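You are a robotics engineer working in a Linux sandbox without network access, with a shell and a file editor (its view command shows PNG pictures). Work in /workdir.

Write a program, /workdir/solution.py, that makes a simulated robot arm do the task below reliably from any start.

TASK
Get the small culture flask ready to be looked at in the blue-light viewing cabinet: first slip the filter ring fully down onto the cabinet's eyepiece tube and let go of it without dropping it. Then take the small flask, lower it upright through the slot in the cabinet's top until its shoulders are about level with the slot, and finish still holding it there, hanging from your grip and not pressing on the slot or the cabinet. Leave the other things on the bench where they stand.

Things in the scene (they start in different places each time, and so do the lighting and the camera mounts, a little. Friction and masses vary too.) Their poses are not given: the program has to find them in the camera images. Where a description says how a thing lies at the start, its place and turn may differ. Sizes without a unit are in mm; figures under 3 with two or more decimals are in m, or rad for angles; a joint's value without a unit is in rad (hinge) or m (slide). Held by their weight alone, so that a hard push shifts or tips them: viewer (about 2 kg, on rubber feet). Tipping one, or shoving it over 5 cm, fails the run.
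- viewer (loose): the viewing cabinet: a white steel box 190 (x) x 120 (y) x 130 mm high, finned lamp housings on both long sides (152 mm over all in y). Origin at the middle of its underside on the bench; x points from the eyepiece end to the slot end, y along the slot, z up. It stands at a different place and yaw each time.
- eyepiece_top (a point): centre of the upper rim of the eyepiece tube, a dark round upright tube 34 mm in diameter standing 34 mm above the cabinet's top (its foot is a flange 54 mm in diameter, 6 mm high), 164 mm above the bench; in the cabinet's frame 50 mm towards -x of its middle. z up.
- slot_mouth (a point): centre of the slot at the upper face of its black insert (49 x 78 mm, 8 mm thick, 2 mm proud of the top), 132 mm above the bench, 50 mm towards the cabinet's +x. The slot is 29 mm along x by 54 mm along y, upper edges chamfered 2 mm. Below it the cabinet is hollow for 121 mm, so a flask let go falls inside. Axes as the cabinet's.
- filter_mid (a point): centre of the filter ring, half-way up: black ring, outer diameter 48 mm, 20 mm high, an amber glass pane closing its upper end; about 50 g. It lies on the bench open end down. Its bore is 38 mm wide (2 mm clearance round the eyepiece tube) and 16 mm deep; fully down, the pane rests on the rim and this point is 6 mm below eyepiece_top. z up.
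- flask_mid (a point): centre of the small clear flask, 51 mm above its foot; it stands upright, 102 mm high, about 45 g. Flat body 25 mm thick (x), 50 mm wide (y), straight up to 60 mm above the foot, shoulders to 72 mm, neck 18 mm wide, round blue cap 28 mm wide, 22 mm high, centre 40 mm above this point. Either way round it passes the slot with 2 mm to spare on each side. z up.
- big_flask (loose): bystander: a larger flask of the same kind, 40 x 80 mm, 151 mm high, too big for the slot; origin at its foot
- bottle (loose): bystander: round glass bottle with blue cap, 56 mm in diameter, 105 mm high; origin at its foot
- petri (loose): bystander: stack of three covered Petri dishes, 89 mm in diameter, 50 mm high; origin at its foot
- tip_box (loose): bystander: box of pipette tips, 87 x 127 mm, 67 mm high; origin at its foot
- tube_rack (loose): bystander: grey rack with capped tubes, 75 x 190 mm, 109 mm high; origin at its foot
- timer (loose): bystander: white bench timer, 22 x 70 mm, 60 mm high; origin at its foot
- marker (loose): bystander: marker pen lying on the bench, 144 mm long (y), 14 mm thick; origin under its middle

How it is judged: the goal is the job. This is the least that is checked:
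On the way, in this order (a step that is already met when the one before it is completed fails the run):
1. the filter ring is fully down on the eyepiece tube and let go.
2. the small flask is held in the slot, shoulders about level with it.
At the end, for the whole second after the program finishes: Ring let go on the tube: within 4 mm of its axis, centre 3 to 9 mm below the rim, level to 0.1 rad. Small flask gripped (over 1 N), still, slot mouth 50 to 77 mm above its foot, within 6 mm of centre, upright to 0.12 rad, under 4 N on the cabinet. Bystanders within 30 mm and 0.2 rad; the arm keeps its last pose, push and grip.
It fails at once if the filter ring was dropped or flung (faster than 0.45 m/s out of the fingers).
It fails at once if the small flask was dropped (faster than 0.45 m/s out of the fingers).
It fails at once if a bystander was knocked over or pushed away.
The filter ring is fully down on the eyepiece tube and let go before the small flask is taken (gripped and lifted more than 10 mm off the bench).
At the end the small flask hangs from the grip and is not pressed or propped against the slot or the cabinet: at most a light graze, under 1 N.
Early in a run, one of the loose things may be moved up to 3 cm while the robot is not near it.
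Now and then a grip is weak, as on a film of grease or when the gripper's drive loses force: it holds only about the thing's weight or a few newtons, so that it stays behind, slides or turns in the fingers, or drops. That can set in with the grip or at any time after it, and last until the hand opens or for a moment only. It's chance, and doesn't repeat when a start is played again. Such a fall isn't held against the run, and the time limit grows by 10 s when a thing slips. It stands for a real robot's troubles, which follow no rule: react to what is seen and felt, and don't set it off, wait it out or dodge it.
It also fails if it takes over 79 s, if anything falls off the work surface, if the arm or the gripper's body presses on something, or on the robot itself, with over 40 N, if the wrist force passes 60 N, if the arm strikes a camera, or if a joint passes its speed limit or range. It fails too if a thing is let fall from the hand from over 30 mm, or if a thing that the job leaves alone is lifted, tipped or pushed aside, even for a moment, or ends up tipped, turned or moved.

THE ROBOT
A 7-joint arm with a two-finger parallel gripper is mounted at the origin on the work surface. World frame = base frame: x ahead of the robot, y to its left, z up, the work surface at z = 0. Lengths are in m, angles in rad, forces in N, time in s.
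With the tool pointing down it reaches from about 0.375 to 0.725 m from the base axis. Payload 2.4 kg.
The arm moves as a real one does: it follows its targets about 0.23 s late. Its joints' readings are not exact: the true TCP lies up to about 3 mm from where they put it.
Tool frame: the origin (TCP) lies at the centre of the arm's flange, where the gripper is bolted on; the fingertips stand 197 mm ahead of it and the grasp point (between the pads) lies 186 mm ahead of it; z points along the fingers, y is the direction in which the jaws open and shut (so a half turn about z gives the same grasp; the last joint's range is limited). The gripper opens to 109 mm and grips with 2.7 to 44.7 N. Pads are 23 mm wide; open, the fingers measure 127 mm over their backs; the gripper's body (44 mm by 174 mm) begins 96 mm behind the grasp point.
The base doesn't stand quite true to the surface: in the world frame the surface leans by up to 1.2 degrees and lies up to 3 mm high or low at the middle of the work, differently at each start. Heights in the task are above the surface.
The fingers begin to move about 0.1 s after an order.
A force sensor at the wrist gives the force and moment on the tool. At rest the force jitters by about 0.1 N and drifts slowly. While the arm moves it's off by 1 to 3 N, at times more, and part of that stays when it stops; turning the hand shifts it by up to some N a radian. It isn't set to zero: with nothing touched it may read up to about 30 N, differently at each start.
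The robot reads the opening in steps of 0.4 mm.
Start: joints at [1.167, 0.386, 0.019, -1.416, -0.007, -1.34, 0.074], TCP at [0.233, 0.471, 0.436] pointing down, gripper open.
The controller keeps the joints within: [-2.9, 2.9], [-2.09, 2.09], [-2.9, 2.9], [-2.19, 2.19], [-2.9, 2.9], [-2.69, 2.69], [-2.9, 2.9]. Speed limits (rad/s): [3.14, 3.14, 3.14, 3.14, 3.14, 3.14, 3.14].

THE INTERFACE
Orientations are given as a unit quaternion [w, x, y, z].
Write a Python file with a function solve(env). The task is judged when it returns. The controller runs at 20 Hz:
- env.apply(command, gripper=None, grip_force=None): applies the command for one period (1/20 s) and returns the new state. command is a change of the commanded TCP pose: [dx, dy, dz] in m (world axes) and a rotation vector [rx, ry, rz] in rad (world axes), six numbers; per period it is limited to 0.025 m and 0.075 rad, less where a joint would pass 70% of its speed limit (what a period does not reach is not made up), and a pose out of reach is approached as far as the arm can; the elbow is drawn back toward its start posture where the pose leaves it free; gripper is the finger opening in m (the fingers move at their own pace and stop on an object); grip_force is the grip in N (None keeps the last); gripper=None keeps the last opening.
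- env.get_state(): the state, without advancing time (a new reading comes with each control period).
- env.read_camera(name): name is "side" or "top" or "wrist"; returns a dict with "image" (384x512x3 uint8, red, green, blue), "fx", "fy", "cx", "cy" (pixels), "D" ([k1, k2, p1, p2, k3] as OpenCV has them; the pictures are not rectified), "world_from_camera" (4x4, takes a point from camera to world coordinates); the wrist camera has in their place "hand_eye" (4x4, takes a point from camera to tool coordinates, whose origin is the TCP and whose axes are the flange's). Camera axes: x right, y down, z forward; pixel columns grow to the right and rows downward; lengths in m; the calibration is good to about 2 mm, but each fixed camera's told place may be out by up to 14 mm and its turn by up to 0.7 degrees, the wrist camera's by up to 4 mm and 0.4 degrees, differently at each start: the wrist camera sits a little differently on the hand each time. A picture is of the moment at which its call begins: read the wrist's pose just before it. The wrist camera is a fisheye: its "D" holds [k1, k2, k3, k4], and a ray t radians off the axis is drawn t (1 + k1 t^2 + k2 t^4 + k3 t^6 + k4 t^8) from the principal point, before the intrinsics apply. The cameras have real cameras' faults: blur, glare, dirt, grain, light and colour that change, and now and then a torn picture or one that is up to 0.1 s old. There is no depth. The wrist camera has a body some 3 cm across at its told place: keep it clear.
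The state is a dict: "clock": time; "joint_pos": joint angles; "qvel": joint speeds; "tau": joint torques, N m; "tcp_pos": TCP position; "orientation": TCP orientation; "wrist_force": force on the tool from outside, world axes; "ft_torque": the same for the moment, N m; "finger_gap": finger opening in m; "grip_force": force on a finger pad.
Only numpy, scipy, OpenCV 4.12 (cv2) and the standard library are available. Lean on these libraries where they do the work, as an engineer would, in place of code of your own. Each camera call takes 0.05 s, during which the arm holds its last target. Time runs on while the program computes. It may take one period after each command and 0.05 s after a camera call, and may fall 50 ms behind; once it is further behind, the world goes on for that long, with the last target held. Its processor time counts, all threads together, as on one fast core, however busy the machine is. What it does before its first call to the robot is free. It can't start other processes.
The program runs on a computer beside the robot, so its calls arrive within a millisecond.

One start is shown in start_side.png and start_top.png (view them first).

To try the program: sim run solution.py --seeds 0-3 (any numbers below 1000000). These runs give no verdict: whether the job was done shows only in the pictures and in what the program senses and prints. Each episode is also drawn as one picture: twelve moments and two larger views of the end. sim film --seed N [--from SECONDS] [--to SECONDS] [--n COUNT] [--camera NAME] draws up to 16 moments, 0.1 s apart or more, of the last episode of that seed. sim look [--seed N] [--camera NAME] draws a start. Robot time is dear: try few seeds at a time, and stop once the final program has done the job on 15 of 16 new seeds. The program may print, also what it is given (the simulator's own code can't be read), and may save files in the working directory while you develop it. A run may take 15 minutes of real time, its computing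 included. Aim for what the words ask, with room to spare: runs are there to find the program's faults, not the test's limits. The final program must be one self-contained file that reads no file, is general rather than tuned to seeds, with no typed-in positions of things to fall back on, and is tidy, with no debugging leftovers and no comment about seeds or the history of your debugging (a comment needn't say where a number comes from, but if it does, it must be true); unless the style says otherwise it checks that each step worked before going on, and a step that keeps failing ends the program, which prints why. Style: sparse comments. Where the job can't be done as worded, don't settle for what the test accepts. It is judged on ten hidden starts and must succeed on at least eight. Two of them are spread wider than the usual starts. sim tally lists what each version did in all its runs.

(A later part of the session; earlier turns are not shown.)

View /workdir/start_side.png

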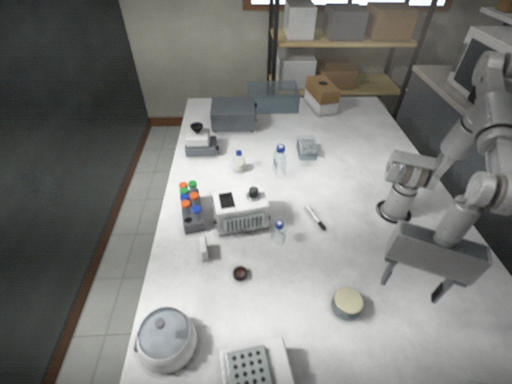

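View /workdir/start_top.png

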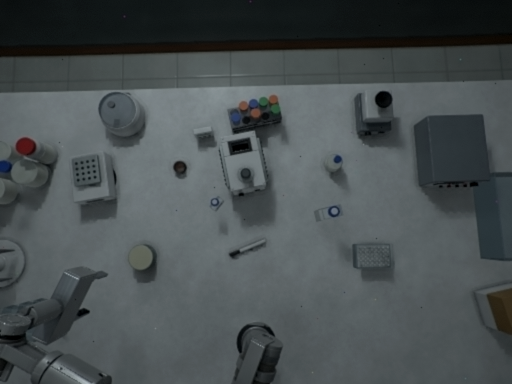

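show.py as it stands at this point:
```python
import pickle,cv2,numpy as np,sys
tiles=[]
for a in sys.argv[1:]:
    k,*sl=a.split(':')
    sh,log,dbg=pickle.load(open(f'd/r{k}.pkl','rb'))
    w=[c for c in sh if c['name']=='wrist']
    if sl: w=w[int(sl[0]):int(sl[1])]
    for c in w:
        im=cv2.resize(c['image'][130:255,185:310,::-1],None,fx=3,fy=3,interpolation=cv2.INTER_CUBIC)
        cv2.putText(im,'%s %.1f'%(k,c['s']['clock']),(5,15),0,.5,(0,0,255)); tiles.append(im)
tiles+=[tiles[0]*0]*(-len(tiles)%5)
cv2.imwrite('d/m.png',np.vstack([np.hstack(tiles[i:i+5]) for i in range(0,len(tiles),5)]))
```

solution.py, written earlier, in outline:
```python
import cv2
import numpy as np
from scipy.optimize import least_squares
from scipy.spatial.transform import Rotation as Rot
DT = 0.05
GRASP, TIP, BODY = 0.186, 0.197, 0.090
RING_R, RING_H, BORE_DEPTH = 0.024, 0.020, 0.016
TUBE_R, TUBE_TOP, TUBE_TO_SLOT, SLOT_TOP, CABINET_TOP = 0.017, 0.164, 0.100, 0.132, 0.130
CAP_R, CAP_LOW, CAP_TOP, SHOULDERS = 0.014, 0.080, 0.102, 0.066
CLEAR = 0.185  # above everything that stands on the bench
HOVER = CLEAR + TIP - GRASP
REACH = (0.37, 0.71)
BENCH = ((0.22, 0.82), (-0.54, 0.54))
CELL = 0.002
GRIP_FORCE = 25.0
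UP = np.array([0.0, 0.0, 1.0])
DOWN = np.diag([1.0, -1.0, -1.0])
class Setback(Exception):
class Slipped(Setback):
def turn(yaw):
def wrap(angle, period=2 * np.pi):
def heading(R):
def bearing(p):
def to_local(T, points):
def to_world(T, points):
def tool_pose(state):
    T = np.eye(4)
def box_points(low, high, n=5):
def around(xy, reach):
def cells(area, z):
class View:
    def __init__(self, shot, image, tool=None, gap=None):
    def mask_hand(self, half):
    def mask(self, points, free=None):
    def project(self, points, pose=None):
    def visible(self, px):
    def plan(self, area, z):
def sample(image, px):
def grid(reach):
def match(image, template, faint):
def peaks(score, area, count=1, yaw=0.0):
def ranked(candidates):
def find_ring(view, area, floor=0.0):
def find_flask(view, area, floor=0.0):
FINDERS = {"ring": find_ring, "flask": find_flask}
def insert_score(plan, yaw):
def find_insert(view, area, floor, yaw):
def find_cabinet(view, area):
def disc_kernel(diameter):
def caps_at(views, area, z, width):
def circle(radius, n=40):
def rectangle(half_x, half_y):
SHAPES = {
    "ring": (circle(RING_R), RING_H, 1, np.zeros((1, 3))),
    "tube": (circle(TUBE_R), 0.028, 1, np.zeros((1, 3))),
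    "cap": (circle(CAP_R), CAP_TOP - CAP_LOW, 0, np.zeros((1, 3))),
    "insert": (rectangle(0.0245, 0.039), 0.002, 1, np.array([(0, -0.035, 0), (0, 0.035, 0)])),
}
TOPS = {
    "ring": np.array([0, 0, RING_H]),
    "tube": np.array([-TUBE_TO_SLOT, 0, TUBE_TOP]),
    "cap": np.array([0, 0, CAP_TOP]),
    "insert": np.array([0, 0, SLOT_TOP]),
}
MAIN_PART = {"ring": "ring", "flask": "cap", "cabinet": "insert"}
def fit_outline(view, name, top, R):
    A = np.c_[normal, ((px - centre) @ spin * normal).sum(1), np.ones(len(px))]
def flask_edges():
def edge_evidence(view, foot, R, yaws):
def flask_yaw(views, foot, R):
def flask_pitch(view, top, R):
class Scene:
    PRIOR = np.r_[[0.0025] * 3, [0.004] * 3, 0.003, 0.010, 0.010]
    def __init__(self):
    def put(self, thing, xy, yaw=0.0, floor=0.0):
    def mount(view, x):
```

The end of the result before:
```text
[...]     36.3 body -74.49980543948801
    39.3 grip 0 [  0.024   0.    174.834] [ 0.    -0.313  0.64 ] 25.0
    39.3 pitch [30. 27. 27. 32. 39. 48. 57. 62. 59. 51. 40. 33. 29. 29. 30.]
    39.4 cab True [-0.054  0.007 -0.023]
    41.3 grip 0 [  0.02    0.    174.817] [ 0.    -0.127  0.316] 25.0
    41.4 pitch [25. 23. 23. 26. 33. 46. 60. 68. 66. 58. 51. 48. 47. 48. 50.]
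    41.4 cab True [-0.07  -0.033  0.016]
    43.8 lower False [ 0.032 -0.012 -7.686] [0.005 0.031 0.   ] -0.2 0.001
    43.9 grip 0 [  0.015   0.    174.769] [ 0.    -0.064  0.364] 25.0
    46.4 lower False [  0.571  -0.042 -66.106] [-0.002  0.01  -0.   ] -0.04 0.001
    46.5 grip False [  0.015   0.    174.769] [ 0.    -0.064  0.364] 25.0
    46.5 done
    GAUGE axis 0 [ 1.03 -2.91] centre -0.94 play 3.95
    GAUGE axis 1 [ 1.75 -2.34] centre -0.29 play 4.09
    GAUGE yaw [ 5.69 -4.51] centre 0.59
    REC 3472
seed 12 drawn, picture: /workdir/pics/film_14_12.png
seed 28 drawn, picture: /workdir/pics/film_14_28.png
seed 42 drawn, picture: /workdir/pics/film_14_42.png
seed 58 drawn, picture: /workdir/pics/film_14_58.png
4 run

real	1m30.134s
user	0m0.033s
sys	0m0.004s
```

```bash
cd /workdir; python3 show.py 8074:0:15; sim film --seed 58 --from 9.5 --to 14 --n 8 --camera side; python3 - <<'E'
import pickle,numpy as np
np.set_printoptions(precision=2,suppress=True,linewidth=200)
sh,lg,dbg=pickle.load(open('d/r8074.pkl','rb'))
for s,c,k in lg:
    if 10<s['clock']<13.5: print('%.2f'%s['clock'],s['tcp_pos']*1e3,s['wrist_force'],s['ft_torque'],round(s['finger_gap']*1e3,1),round(s['grip_force'],1))
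sh,lg,dbg=pickle.load(open('d/r6733.pkl','rb'))
print([(round(s['clock'],2),s['qvel']) for s,c,k in lg if abs(s['qvel']).max()>1.9][:5])
E
```

View /workdir/d/m.png

```text
picture: /workdir/pics/part_1_58.png
10.03 [ 572.56 -126.    231.8 ] [ 1.79 11.8  -3.33] [-0.42  0.   -0.17] 67.9 0.0
10.07 [ 572.56 -125.99  231.92] [ 1.96 11.75 -3.05] [-0.42 -0.   -0.18] 67.9 0.0
10.12 [ 572.58 -125.99  231.89] [ 1.61 11.93 -2.99] [-0.41  0.   -0.17] 67.9 0.0
10.18 [ 572.59 -125.97  231.52] [ 1.94 12.17 -3.3 ] [-0.42  0.   -0.18] 67.9 0.0
10.22 [ 572.6  -125.94  231.06] [ 2.14 12.13 -3.35] [-0.42 -0.01 -0.18] 67.9 0.0
10.28 [ 572.61 -125.91  230.52] [ 1.84 11.75 -3.24] [-0.42  0.01 -0.18] 67.9 0.0
10.32 [ 572.7  -125.9   229.54] [ 1.07 11.63 -2.67] [-0.43 -0.01 -0.18] 67.9 0.0
10.38 [ 572.72 -125.86  227.73] [ 1.68 12.42 -3.28] [-0.42  0.01 -0.18] 67.9 0.0
10.43 [ 572.71 -125.79  225.47] [ 1.46 12.07 -2.92] [-0.42  0.01 -0.18] 67.9 0.0
10.47 [ 572.71 -125.72  223.03] [ 1.76 12.44 -2.92] [-0.41  0.01 -0.18] 67.9 0.0
10.53 [ 572.7  -125.66  220.53] [ 1.58 12.27 -2.92] [-0.41  0.   -0.18] 67.9 0.0
10.57 [ 572.68 -125.61  218.04] [ 2.03 12.08 -3.46] [-0.42 -0.   -0.17] 67.9 0.0
10.62 [ 572.67 -125.55  215.58] [ 2.61 11.8  -3.3 ] [-0.42  0.01 -0.18] 67.9 0.0
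10.68 [ 572.66 -125.51  213.16] [ 1.71 11.83 -3.11] [-0.41  0.01 -0.18] 67.9 0.0
10.72 [ 572.66 -125.47  210.78] [ 1.31 11.93 -3.46] [-0.42 -0.   -0.18] 67.9 0.0
10.78 [ 572.66 -125.43  208.42] [ 1.67 11.95 -3.64] [-0.41 -0.   -0.17] 67.9 0.0
10.82 [ 572.65 -125.37  206.2 ] [ 1.5  12.2  -3.77] [-0.42 -0.   -0.18] 67.9 0.0
10.88 [ 572.64 -125.33  204.38] [ 1.39 11.55 -3.  ] [-0.42  0.   -0.17] 67.9 0.0
10.93 [ 572.65 -125.3   203.06] [ 1.78 11.76 -3.19] [-0.42  0.   -0.18] 67.9 0.0
10.97 [ 572.68 -125.29  202.16] [ 1.99 11.8  -2.88] [-0.42  0.   -0.18] 67.9 0.0
11.03 [ 572.71 -125.28  201.56] [ 1.95 11.9  -3.25] [-0.42 -0.   -0.18] 67.9 0.0
11.07 [ 572.75 -125.27  201.17] [ 1.95 12.08 -3.14] [-0.42 -0.   -0.18] 67.9 0.0
11.12 [ 572.79 -125.27  200.92] [ 1.9  12.08 -3.16] [-0.42 -0.   -0.18] 67.9 0.0
11.18 [ 572.82 -125.26  200.75] [ 1.91 11.85 -3.03] [-0.42 -0.   -0.18] 67.9 0.0
11.22 [ 572.85 -125.25  200.61] [ 1.59 11.86 -2.91] [-0.42 -0.   -0.18] 67.9 0.0
11.28 [ 572.87 -125.25  200.47] [ 1.55 11.8  -2.98] [-0.41  0.   -0.18] 67.9 0.0
11.32 [ 572.89 -125.24  200.35] [ 1.71 11.87 -2.97] [-0.41  0.   -0.18] 67.9 0.0
11.38 [ 572.9  -125.22  200.21] [ 1.73 11.61 -2.78] [-0.42  0.   -0.18] 67.9 0.0
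11.43 [ 572.92 -125.22  200.09] [ 1.71 11.59 -2.83] [-0.42 -0.   -0.18] 67.9 0.0
11.47 [ 572.93 -125.22  199.98] [ 1.95 11.57 -3.13] [-0.41  0.   -0.18] 67.9 0.0
11.53 [ 572.94 -125.22  199.86] [ 1.65 11.69 -3.03] [-0.42 -0.   -0.18] 67.9 0.0
11.57 [ 572.96 -125.22  199.75] [ 1.49 11.79 -2.91] [-0.41 -0.   -0.18] 67.9 0.0
11.62 [ 572.97 -125.23  199.64] [ 1.66 11.51 -2.86] [-0.42 -0.   -0.17] 64.8 0.0
11.68 [ 572.98 -125.22  199.53] [ 1.8  12.05 -2.98] [-0.41  0.   -0.18] 59.0 0.0
11.72 [ 572.98 -125.23  199.42] [ 1.53 11.75 -2.74] [-0.41 -0.   -0.17] 52.0 0.0
11.78 [ 572.97 -125.22  199.33] [ 1.44 11.73 -2.38] [-0.38  0.08 -0.18] 46.6 25.0
11.82 [ 573.01 -125.22  199.32] [ 0.97 12.02 -0.39] [-0.33  0.14 -0.18] 46.6 25.0
11.88 [ 573.07 -125.24  199.31] [ 0.97 12.08  0.17] [-0.32  0.18 -0.17] 46.6 25.0
11.93 [ 573.06 -125.23  199.31] [ 1.16 11.99 -0.5 ] [-0.35  0.11 -0.17] 46.6 25.0
11.97 [ 573.05 -125.27  199.28] [ 1.49 12.14 -1.55] [-0.4   0.05 -0.17] 46.6 14.0
12.03 [ 573.01 -125.25  199.18] [ 1.64 11.82 -2.8 ] [-0.42  0.   -0.18] 46.9 3.8
12.07 [ 572.98 -125.25  199.22] [ 1.54 11.76 -3.09] [-0.43 -0.01 -0.17] 46.9 3.1
12.12 [ 572.96 -125.23  199.38] [ 1.34 11.87 -3.35] [-0.42  0.01 -0.17] 46.9 3.0
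12.18 [ 572.99 -125.21  199.72] [ 1.27 11.58 -3.31] [-0.41  0.01 -0.16] 46.9 3.0
12.22 [ 572.95 -125.19  200.34] [ 1.86 11.81 -3.29] [-0.41 -0.03 -0.18] 46.9 3.0
12.28 [ 572.83 -125.17  201.25] [ 1.81 11.5  -3.75] [-0.42 -0.02 -0.18] 46.9 3.0
12.32 [ 572.6  -125.15  202.47] [ 1.68 11.86 -3.68] [-0.42 -0.02 -0.18] 46.9 3.0
12.38 [ 572.27 -125.13  204.01] [ 1.67 11.57 -4.11] [-0.42 -0.02 -0.18] 46.9 3.0
12.43 [ 572.01 -125.11  206.02] [ 1.21 11.94 -3.89] [-0.41 -0.02 -0.18] 46.9 3.0
12.47 [ 572.02 -125.15  208.31] [ 1.42 11.84 -3.74] [-0.42  0.03 -0.17] 46.6 3.0
12.53 [ 572.23 -125.22  210.6 ] [ 1.58 11.15 -3.85] [-0.41  0.01 -0.18] 46.6 3.0
12.57 [ 572.37 -125.28  212.73] [ 0.17 11.49  1.13] [-0.36  0.12 -0.18] 44.2 4.7
12.62 [ 572.64 -125.41  214.56] [ 1.61 11.25 -2.83] [-0.43 -0.01 -0.18] 31.8 0.0
12.68 [ 572.81 -125.39  215.68] [ 2.09 11.71 -2.99] [-0.41 -0.01 -0.18] 17.1 0.0
12.72 [ 572.77 -125.33  216.48] [ 1.61 12.05 -2.83] [-0.41  0.02 -0.17] 6.2 0.0
12.78 [ 572.8  -125.34  217.02] [ 1.55 12.21 -3.3 ] [-0.42 -0.01 -0.18] 9.3 0.0
12.82 [ 572.83 -125.35  217.4 ] [ 1.67 11.93 -3.17] [-0.42 -0.01 -0.18] 15.1 0.0
12.88 [ 572.85 -125.36  217.65] [ 1.85 11.91 -3.37] [-0.42 -0.01 -0.18] 22.1 0.0
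12.93 [ 572.87 -125.36  217.82] [ 1.5  11.9  -3.35] [-0.42 -0.   -0.17] 29.1 0.0
12.97 [ 572.89 -125.37  217.94] [ 1.65 11.64 -3.3 ] [-0.43 -0.01 -0.18] 36.5 0.0
13.03 [ 572.92 -125.38  218.03] [ 1.73 11.64 -3.44] [-0.42 -0.01 -0.18] 43.8 0.0
13.07 [ 572.96 -125.39  218.11] [ 1.59 11.62 -3.32] [-0.42 -0.01 -0.18] 51.2 0.0
13.12 [ 573.   -125.39  218.19] [ 1.67 11.66 -3.42] [-0.43 -0.   -0.17] 58.6 0.0
13.18 [ 573.05 -125.4   218.25] [ 1.59 11.79 -3.44] [-0.42 -0.01 -0.18] 64.4 0.0
13.22 [ 573.09 -125.41  218.31] [ 1.62 11.92 -3.35] [-0.42 -0.01 -0.18] 66.7 0.0
13.28 [ 573.14 -125.43  218.37] [ 1.53 12.02 -3.17] [-0.42 -0.01 -0.17] 67.5 0.0
13.32 [ 573.19 -125.43  218.42] [ 1.55 11.96 -3.42] [-0.42 -0.01 -0.17] 67.9 0.0
13.38 [ 573.22 -125.44  218.46] [ 1.62 12.13 -3.45] [-0.42 -0.01 -0.18] 67.9 0.0
13.43 [ 573.27 -125.44  218.5 ] [ 1.57 11.91 -3.03] [-0.42 -0.01 -0.18] 67.9 0.0
13.47 [ 573.31 -125.44  218.54] [ 1.68 12.01 -3.36] [-0.42 -0.   -0.18] 67.9 0.0
[]
```

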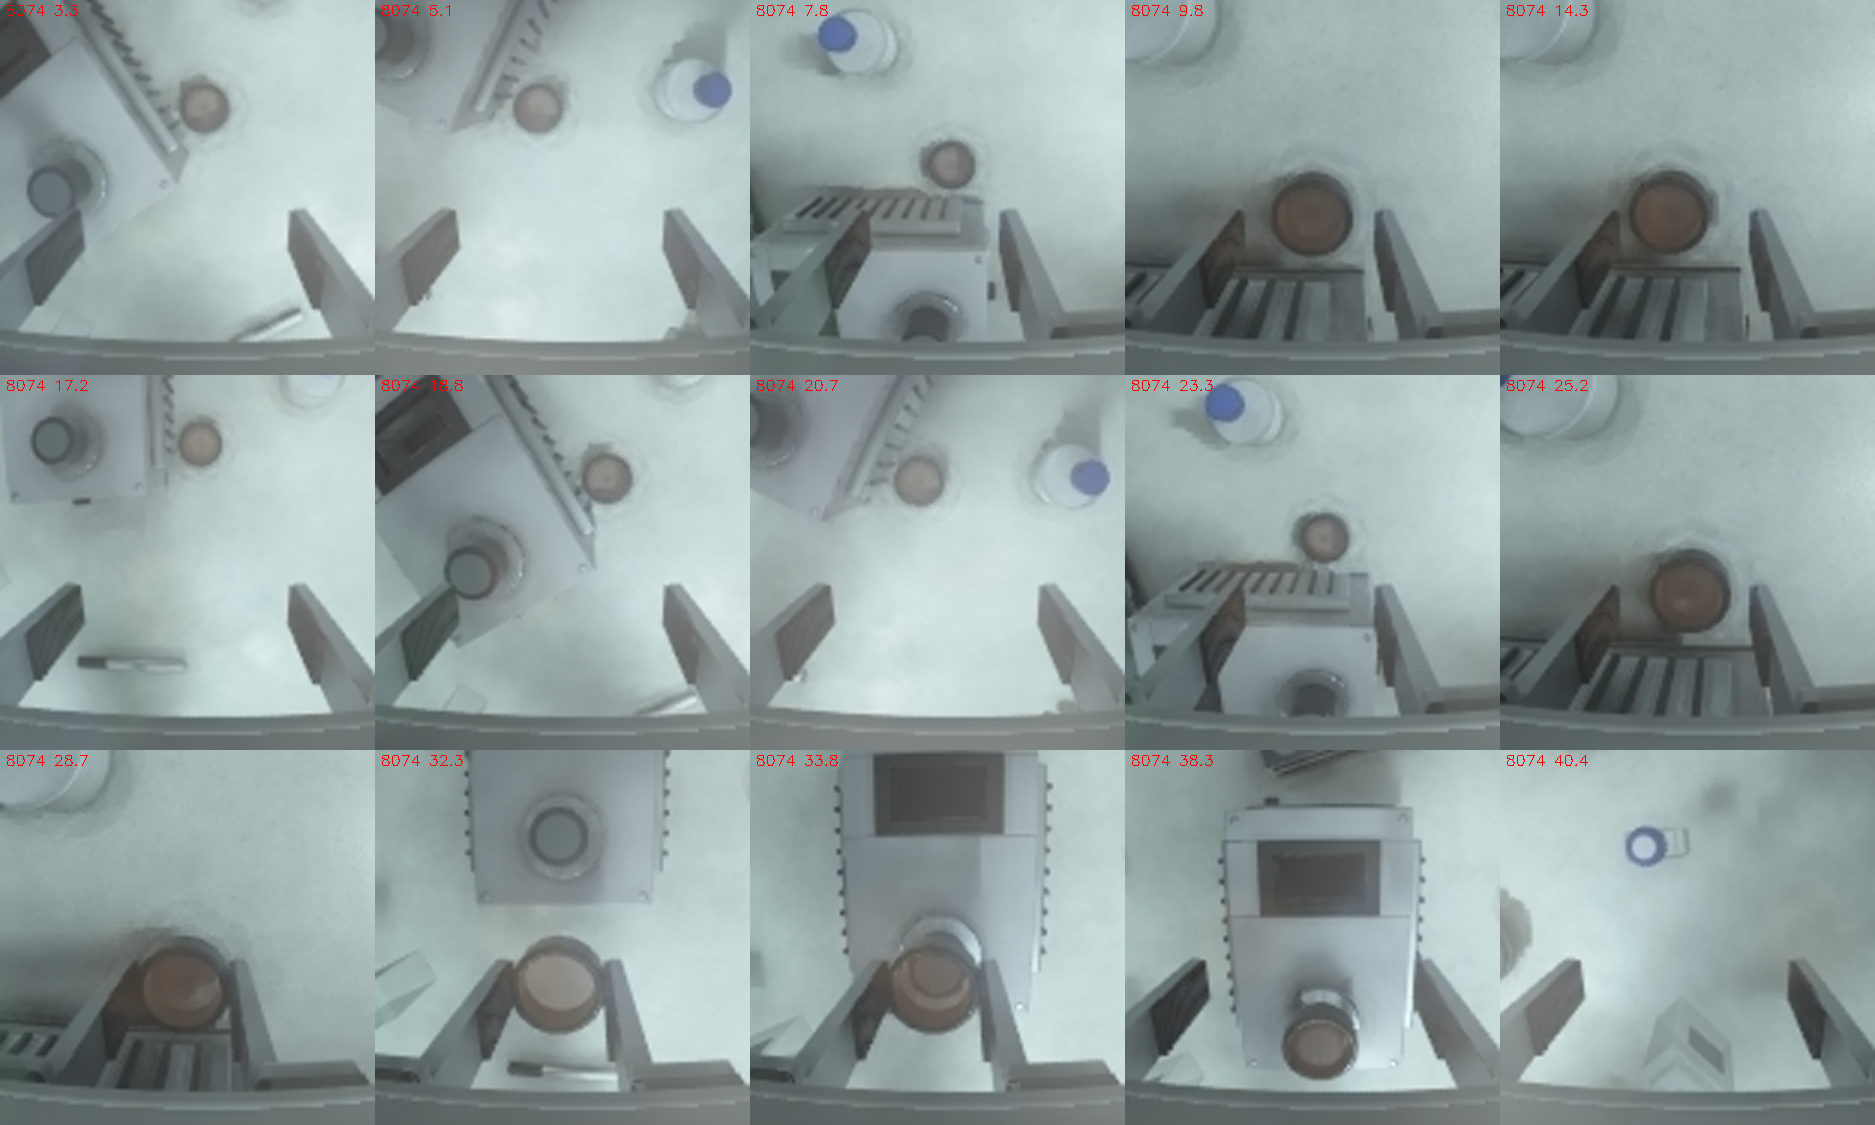

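```bash
cd /workdir; python3 - <<'E'
import pickle,numpy as np
np.set_printoptions(precision=2,suppress=True,linewidth=200)
for r in (6733,6501,3472):
  sh,lg,dbg=pickle.load(open(f'd/r{r}.pkl','rb'))
  q=np.array([s['qvel'] for s,c,k in lg]); print(abs(q).max(0),[lg[i][0]['clock'] for i in abs(q).argmax(0)])
  J=np.array([s['joint_pos'] for s,c,k in lg]); print(J.min(0),J.max(0))
sh,lg,dbg=pickle.load(open(f'd/r6733.pkl','rb'))
for s,c,k in lg[-40:]: print('%.2f'%s['clock'],c*100,s['qvel'])
E
```

```text
[0.58 0.31 0.34 0.53 0.2  0.58 1.78] [2.675, 21.075, 4.025, 21.075, 24.475, 38.425, 68.6333]
[-0.5   0.32 -0.38 -1.67 -0.14 -1.51 -1.77] [ 1.17  0.68  0.26 -1.03  0.19 -0.82  1.48]
[0.49 0.39 0.34 0.58 0.21 0.59 1.52] [3.1417, 13.8417, 31.4083, 13.8417, 31.4083, 36.5167, 23.5083]
[-0.36  0.23 -0.26 -1.78 -0.07 -1.45 -0.79] [ 1.16  0.71  0.14 -1.17  0.15 -0.84  1.34]
[0.54 0.47 0.33 0.78 0.22 0.62 1.61] [3.1, 22.3, 4.65, 13.9, 4.6, 37.1917, 24.05]
[-0.47  0.23 -0.28 -1.83 -0.09 -1.52 -0.55] [ 1.16  0.92  0.18 -0.84  0.15 -0.85  2.04]
67.43 [-0.   -0.   -0.   -0.   -0.01  0.7 ] [-0.  -0.   0.  -0.   0.  -0.  -0.1]
67.48 [ 0.    0.    0.    0.    0.01 -0.7 ] [-0.   -0.    0.01 -0.    0.    0.   -0.1 ]
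67.53 [ 0.    0.    0.    0.    0.01 -0.7 ] [ 0.   -0.    0.   -0.    0.   -0.   -0.08]
67.58 [ 0.    0.    0.    0.    0.01 -0.7 ] [-0.    0.   -0.    0.    0.    0.   -0.05]
67.63 [ 0.    0.    0.    0.    0.01 -0.7 ] [ 0.   -0.   -0.01  0.    0.01  0.   -0.02]
67.68 [ 0.    0.    0.    0.    0.01 -0.7 ] [ 0.01  0.   -0.03 -0.    0.02  0.01 -0.01]
67.73 [ 0.    0.    0.    0.    0.01 -0.7 ] [ 0.02  0.   -0.04 -0.    0.02  0.01  0.02]
67.78 [ 0.    0.    0.    0.    0.01 -0.7 ] [ 0.03  0.   -0.05  0.    0.02  0.01  0.05]
67.83 [ 0.    0.    0.    0.    0.01 -0.7 ] [ 0.03  0.   -0.05  0.    0.02  0.01  0.06]
67.88 [ 0.    0.    0.    0.    0.01 -0.7 ] [ 0.03  0.   -0.05  0.    0.02  0.    0.08]
67.93 [ 0.    0.    0.    0.    0.01 -0.7 ] [ 0.03 -0.   -0.06  0.01  0.03 -0.    0.1 ]
67.98 [ 0.    0.    0.    0.    0.01 -0.7 ] [ 0.03  0.   -0.05  0.02  0.03 -0.    0.12]
68.03 [ 0.   -0.   -0.    0.    0.   -0.09] [ 0.03 -0.   -0.05  0.02  0.03 -0.    0.13]
68.08 [ 0.   -0.   -0.    0.    0.   -0.43] [ 0.03  0.01 -0.05  0.02  0.03 -0.    0.11]
68.13 [ 0.   -0.   -0.    0.    0.01 -1.09] [ 0.02  0.01 -0.04  0.02  0.02 -0.    0.1 ]
68.18 [ 0.   -0.   -0.    0.    0.02 -2.06] [ 0.03  0.01 -0.05  0.02  0.02  0.    0.11]
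68.23 [ 0.   -0.   -0.    0.01  0.03 -3.19] [ 0.03  0.01 -0.06  0.02  0.03  0.    0.16]
68.28 [ 0.   -0.   -0.    0.01  0.05 -4.33] [ 0.04  0.01 -0.08  0.02  0.05  0.01  0.25]
68.33 [ 0.   -0.   -0.    0.01  0.06 -5.29] [ 0.06  0.02 -0.11  0.02  0.06  0.02  0.37]
68.38 [ 0.   -0.   -0.    0.01  0.06 -5.95] [ 0.07  0.02 -0.14  0.03  0.09  0.02  0.34]
68.43 [ 0.   -0.   -0.    0.01  0.07 -6.2 ] [ 0.09  0.03 -0.17  0.03  0.11 -0.04  0.66]
68.48 [ 0.   -0.   -0.    0.01  0.06 -5.95] [ 0.11  0.03 -0.2   0.03  0.13 -0.03  0.76]
68.53 [ 0.   -0.   -0.    0.01  0.06 -5.29] [ 0.12  0.03 -0.21  0.04  0.11 -0.01  0.54]
68.58 [ 0.   -0.   -0.    0.01  0.05 -4.33] [ 0.12  0.03 -0.22  0.04  0.13 -0.01  0.59]
68.63 [ 0.   -0.   -0.    0.01  0.03 -3.19] [ 0.12  0.03 -0.22  0.04  0.12 -0.05  1.78]
68.68 [ 0.   -0.   -0.    0.    0.02 -2.06] [ 0.11  0.03 -0.21  0.04  0.14 -0.02  0.73]
68.73 [ 0.   -0.   -0.    0.    0.01 -1.09] [ 0.09  0.02 -0.18  0.03  0.12 -0.03  0.7 ]
68.78 [ 0.   -0.   -0.    0.    0.   -0.43] [ 0.07  0.02 -0.14  0.03  0.08 -0.01  0.39]
68.83 [ 0.   -0.   -0.    0.    0.   -0.09] [ 0.05  0.02 -0.1   0.03  0.07  0.01  0.38]
68.88 [0. 0. 0. 0. 0. 0.] [ 0.04  0.01 -0.06  0.01  0.01  0.01  0.3 ]
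68.93 [0. 0. 0. 0. 0. 0.] [ 0.02  0.01 -0.04  0.01  0.02 -0.    0.2 ]
68.98 [0. 0. 0. 0. 0. 0.] [ 0.    0.01 -0.02  0.01  0.03  0.    0.18]
69.03 [0. 0. 0. 0. 0. 0.] [ 0.    0.   -0.    0.    0.   -0.    0.12]
69.08 [0. 0. 0. 0. 0. 0.] [-0.    0.   -0.01  0.    0.03  0.05  0.75]
69.13 [0. 0. 0. 0. 0. 0.] [ 0.    0.    0.    0.   -0.01  0.    0.06]
69.18 [0. 0. 0. 0. 0. 0.] [-0.    0.    0.   -0.   -0.   -0.    0.05]
69.23 [0. 0. 0. 0. 0. 0.] [-0.    0.    0.02 -0.   -0.01 -0.    0.04]
69.28 [0. 0. 0. 0. 0. 0.] [-0.01 -0.    0.02  0.   -0.02 -0.    0.03]
69.33 [0. 0. 0. 0. 0. 0.] [-0.01 -0.    0.03  0.   -0.02 -0.    0.03]
69.38 [0. 0. 0. 0. 0. 0.] [-0.01  0.    0.03 -0.   -0.02 -0.01  0.03]
```

```bash
cd /workdir; rm GAUGE; cat > t7.py <<'E'
import solution
from solution import *
import pickle,glob
np.set_printoptions(precision=2,suppress=True,linewidth=200)
for f in sorted(glob.glob('d/r*.pkl')):
    sh,lg,dbg=pickle.load(open(f,'rb'))
    top=View(sh[0],sh[0]['image']); G=find_flask(top,BENCH); print(f,[(round(s,2),xy) for s,xy,_ in G])
    for s,xy,_ in G:
        out=[]
        for c in sh:
            if c['name']!='wrist' or c['s']['finger_gap']<.1: continue
            v=View(c,c['image'],tool_pose(c['s']),c['s']['finger_gap'])
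            if np.linalg.norm(v.pose[:2,3]-xy)>.13: continue
            sc,p,_=find_flask(v,around(xy,.06))[0]; T=np.r_[p,CAP_TOP]
            px=fit_outline(v,'cap',T,np.eye(3))
            b=v.log[...,2]-v.log[...,0]; q=[sample(b,v.project(T+circle(r)[0])[None]).mean() for r in (.003,.0115,.025)]
            out.append((round(sc,2),px is not None,round(float((q[0]-q[2])/(q[1]-q[2])),2)))
        print('    ',out)
E
python3 t7.py
```

```text
d/r0.pkl [(0.77, array([0.47, 0.31])), (0.61, array([ 0.63, -0.28])), (0.58, array([ 0.82, -0.45]))]
     []
     []
     []
d/r1.pkl [(0.68, array([0.6 , 0.29])), (0.56, array([ 0.58, -0.09])), (0.54, array([ 0.45, -0.27]))]
     []
     []
     []
d/r2.pkl [(0.71, array([ 0.51, -0.25])), (0.59, array([0.44, 0.25])), (0.56, array([0.82, 0.03]))]
     [(0.81, True, 0.19), (0.82, True, 0.17)]
     []
     []
d/r3025.pkl [(0.8, array([ 0.57, -0.25])), (0.62, array([ 0.49, -0.01])), (0.58, array([ 0.65, -0.27]))]
     [(0.86, True, 0.22), (0.84, True, 0.21)]
     []
     [(0.83, True, 0.24), (0.86, True, 0.21)]
d/r3472.pkl [(0.8, array([ 0.45, -0.1 ])), (0.63, array([0.61, 0.29])), (0.48, array([0.82, 0.03]))]
     [(0.81, True, 0.34), (0.88, True, 0.28)]
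     []
     []
d/r6501.pkl [(0.77, array([ 0.53, -0.15])), (0.59, array([0.48, 0.01])), (0.59, array([0.63, 0.29]))]
     [(0.83, True, 0.13), (0.85, True, 0.13)]
     []
     [(0.68, True, 1.45)]
d/r6733.pkl [(0.78, array([0.48, 0.33])), (0.61, array([ 0.44, -0.27])), (0.53, array([ 0.56, -0.11]))]
     [(0.85, True, 0.31), (0.88, True, 0.3)]
     [(0.64, True, 1.6), (0.64, True, 1.61)]
     [(0.33, False, 1.7), (0.26, False, 0.92)]
d/r6961.pkl [(0.77, array([0.47, 0.31])), (0.61, array([ 0.63, -0.28])), (0.58, array([ 0.82, -0.45]))]
     [(0.82, True, 0.14), (0.85, True, 0.14)]
     []
     []
d/r8074.pkl [(0.74, array([0.56, 0.37])), (0.63, array([ 0.64, -0.26])), (0.57, array([ 0.62, -0.04]))]
     [(0.81, True, 0.21), (0.76, True, 0.35)]
     [(0.67, False, 1.52), (0.61, True, 1.69), (0.67, False, 1.59), (0.61, True, 1.59)]
     [(0.24, False, 1.62), (0.2, False, 2.25), (0.27, False, 1.08), (0.28, False, 1.4), (0.21, False, 1.65), (0.24, False, 1.83)]
d/r8674.pkl [(0.68, array([0.6 , 0.29])), (0.56, array([ 0.58, -0.09])), (0.54, array([ 0.45, -0.27]))]
     [(0.86, True, 0.17), (0.87, True, 0.18)]
     [(0.23, False, 2.31)]
     []
```

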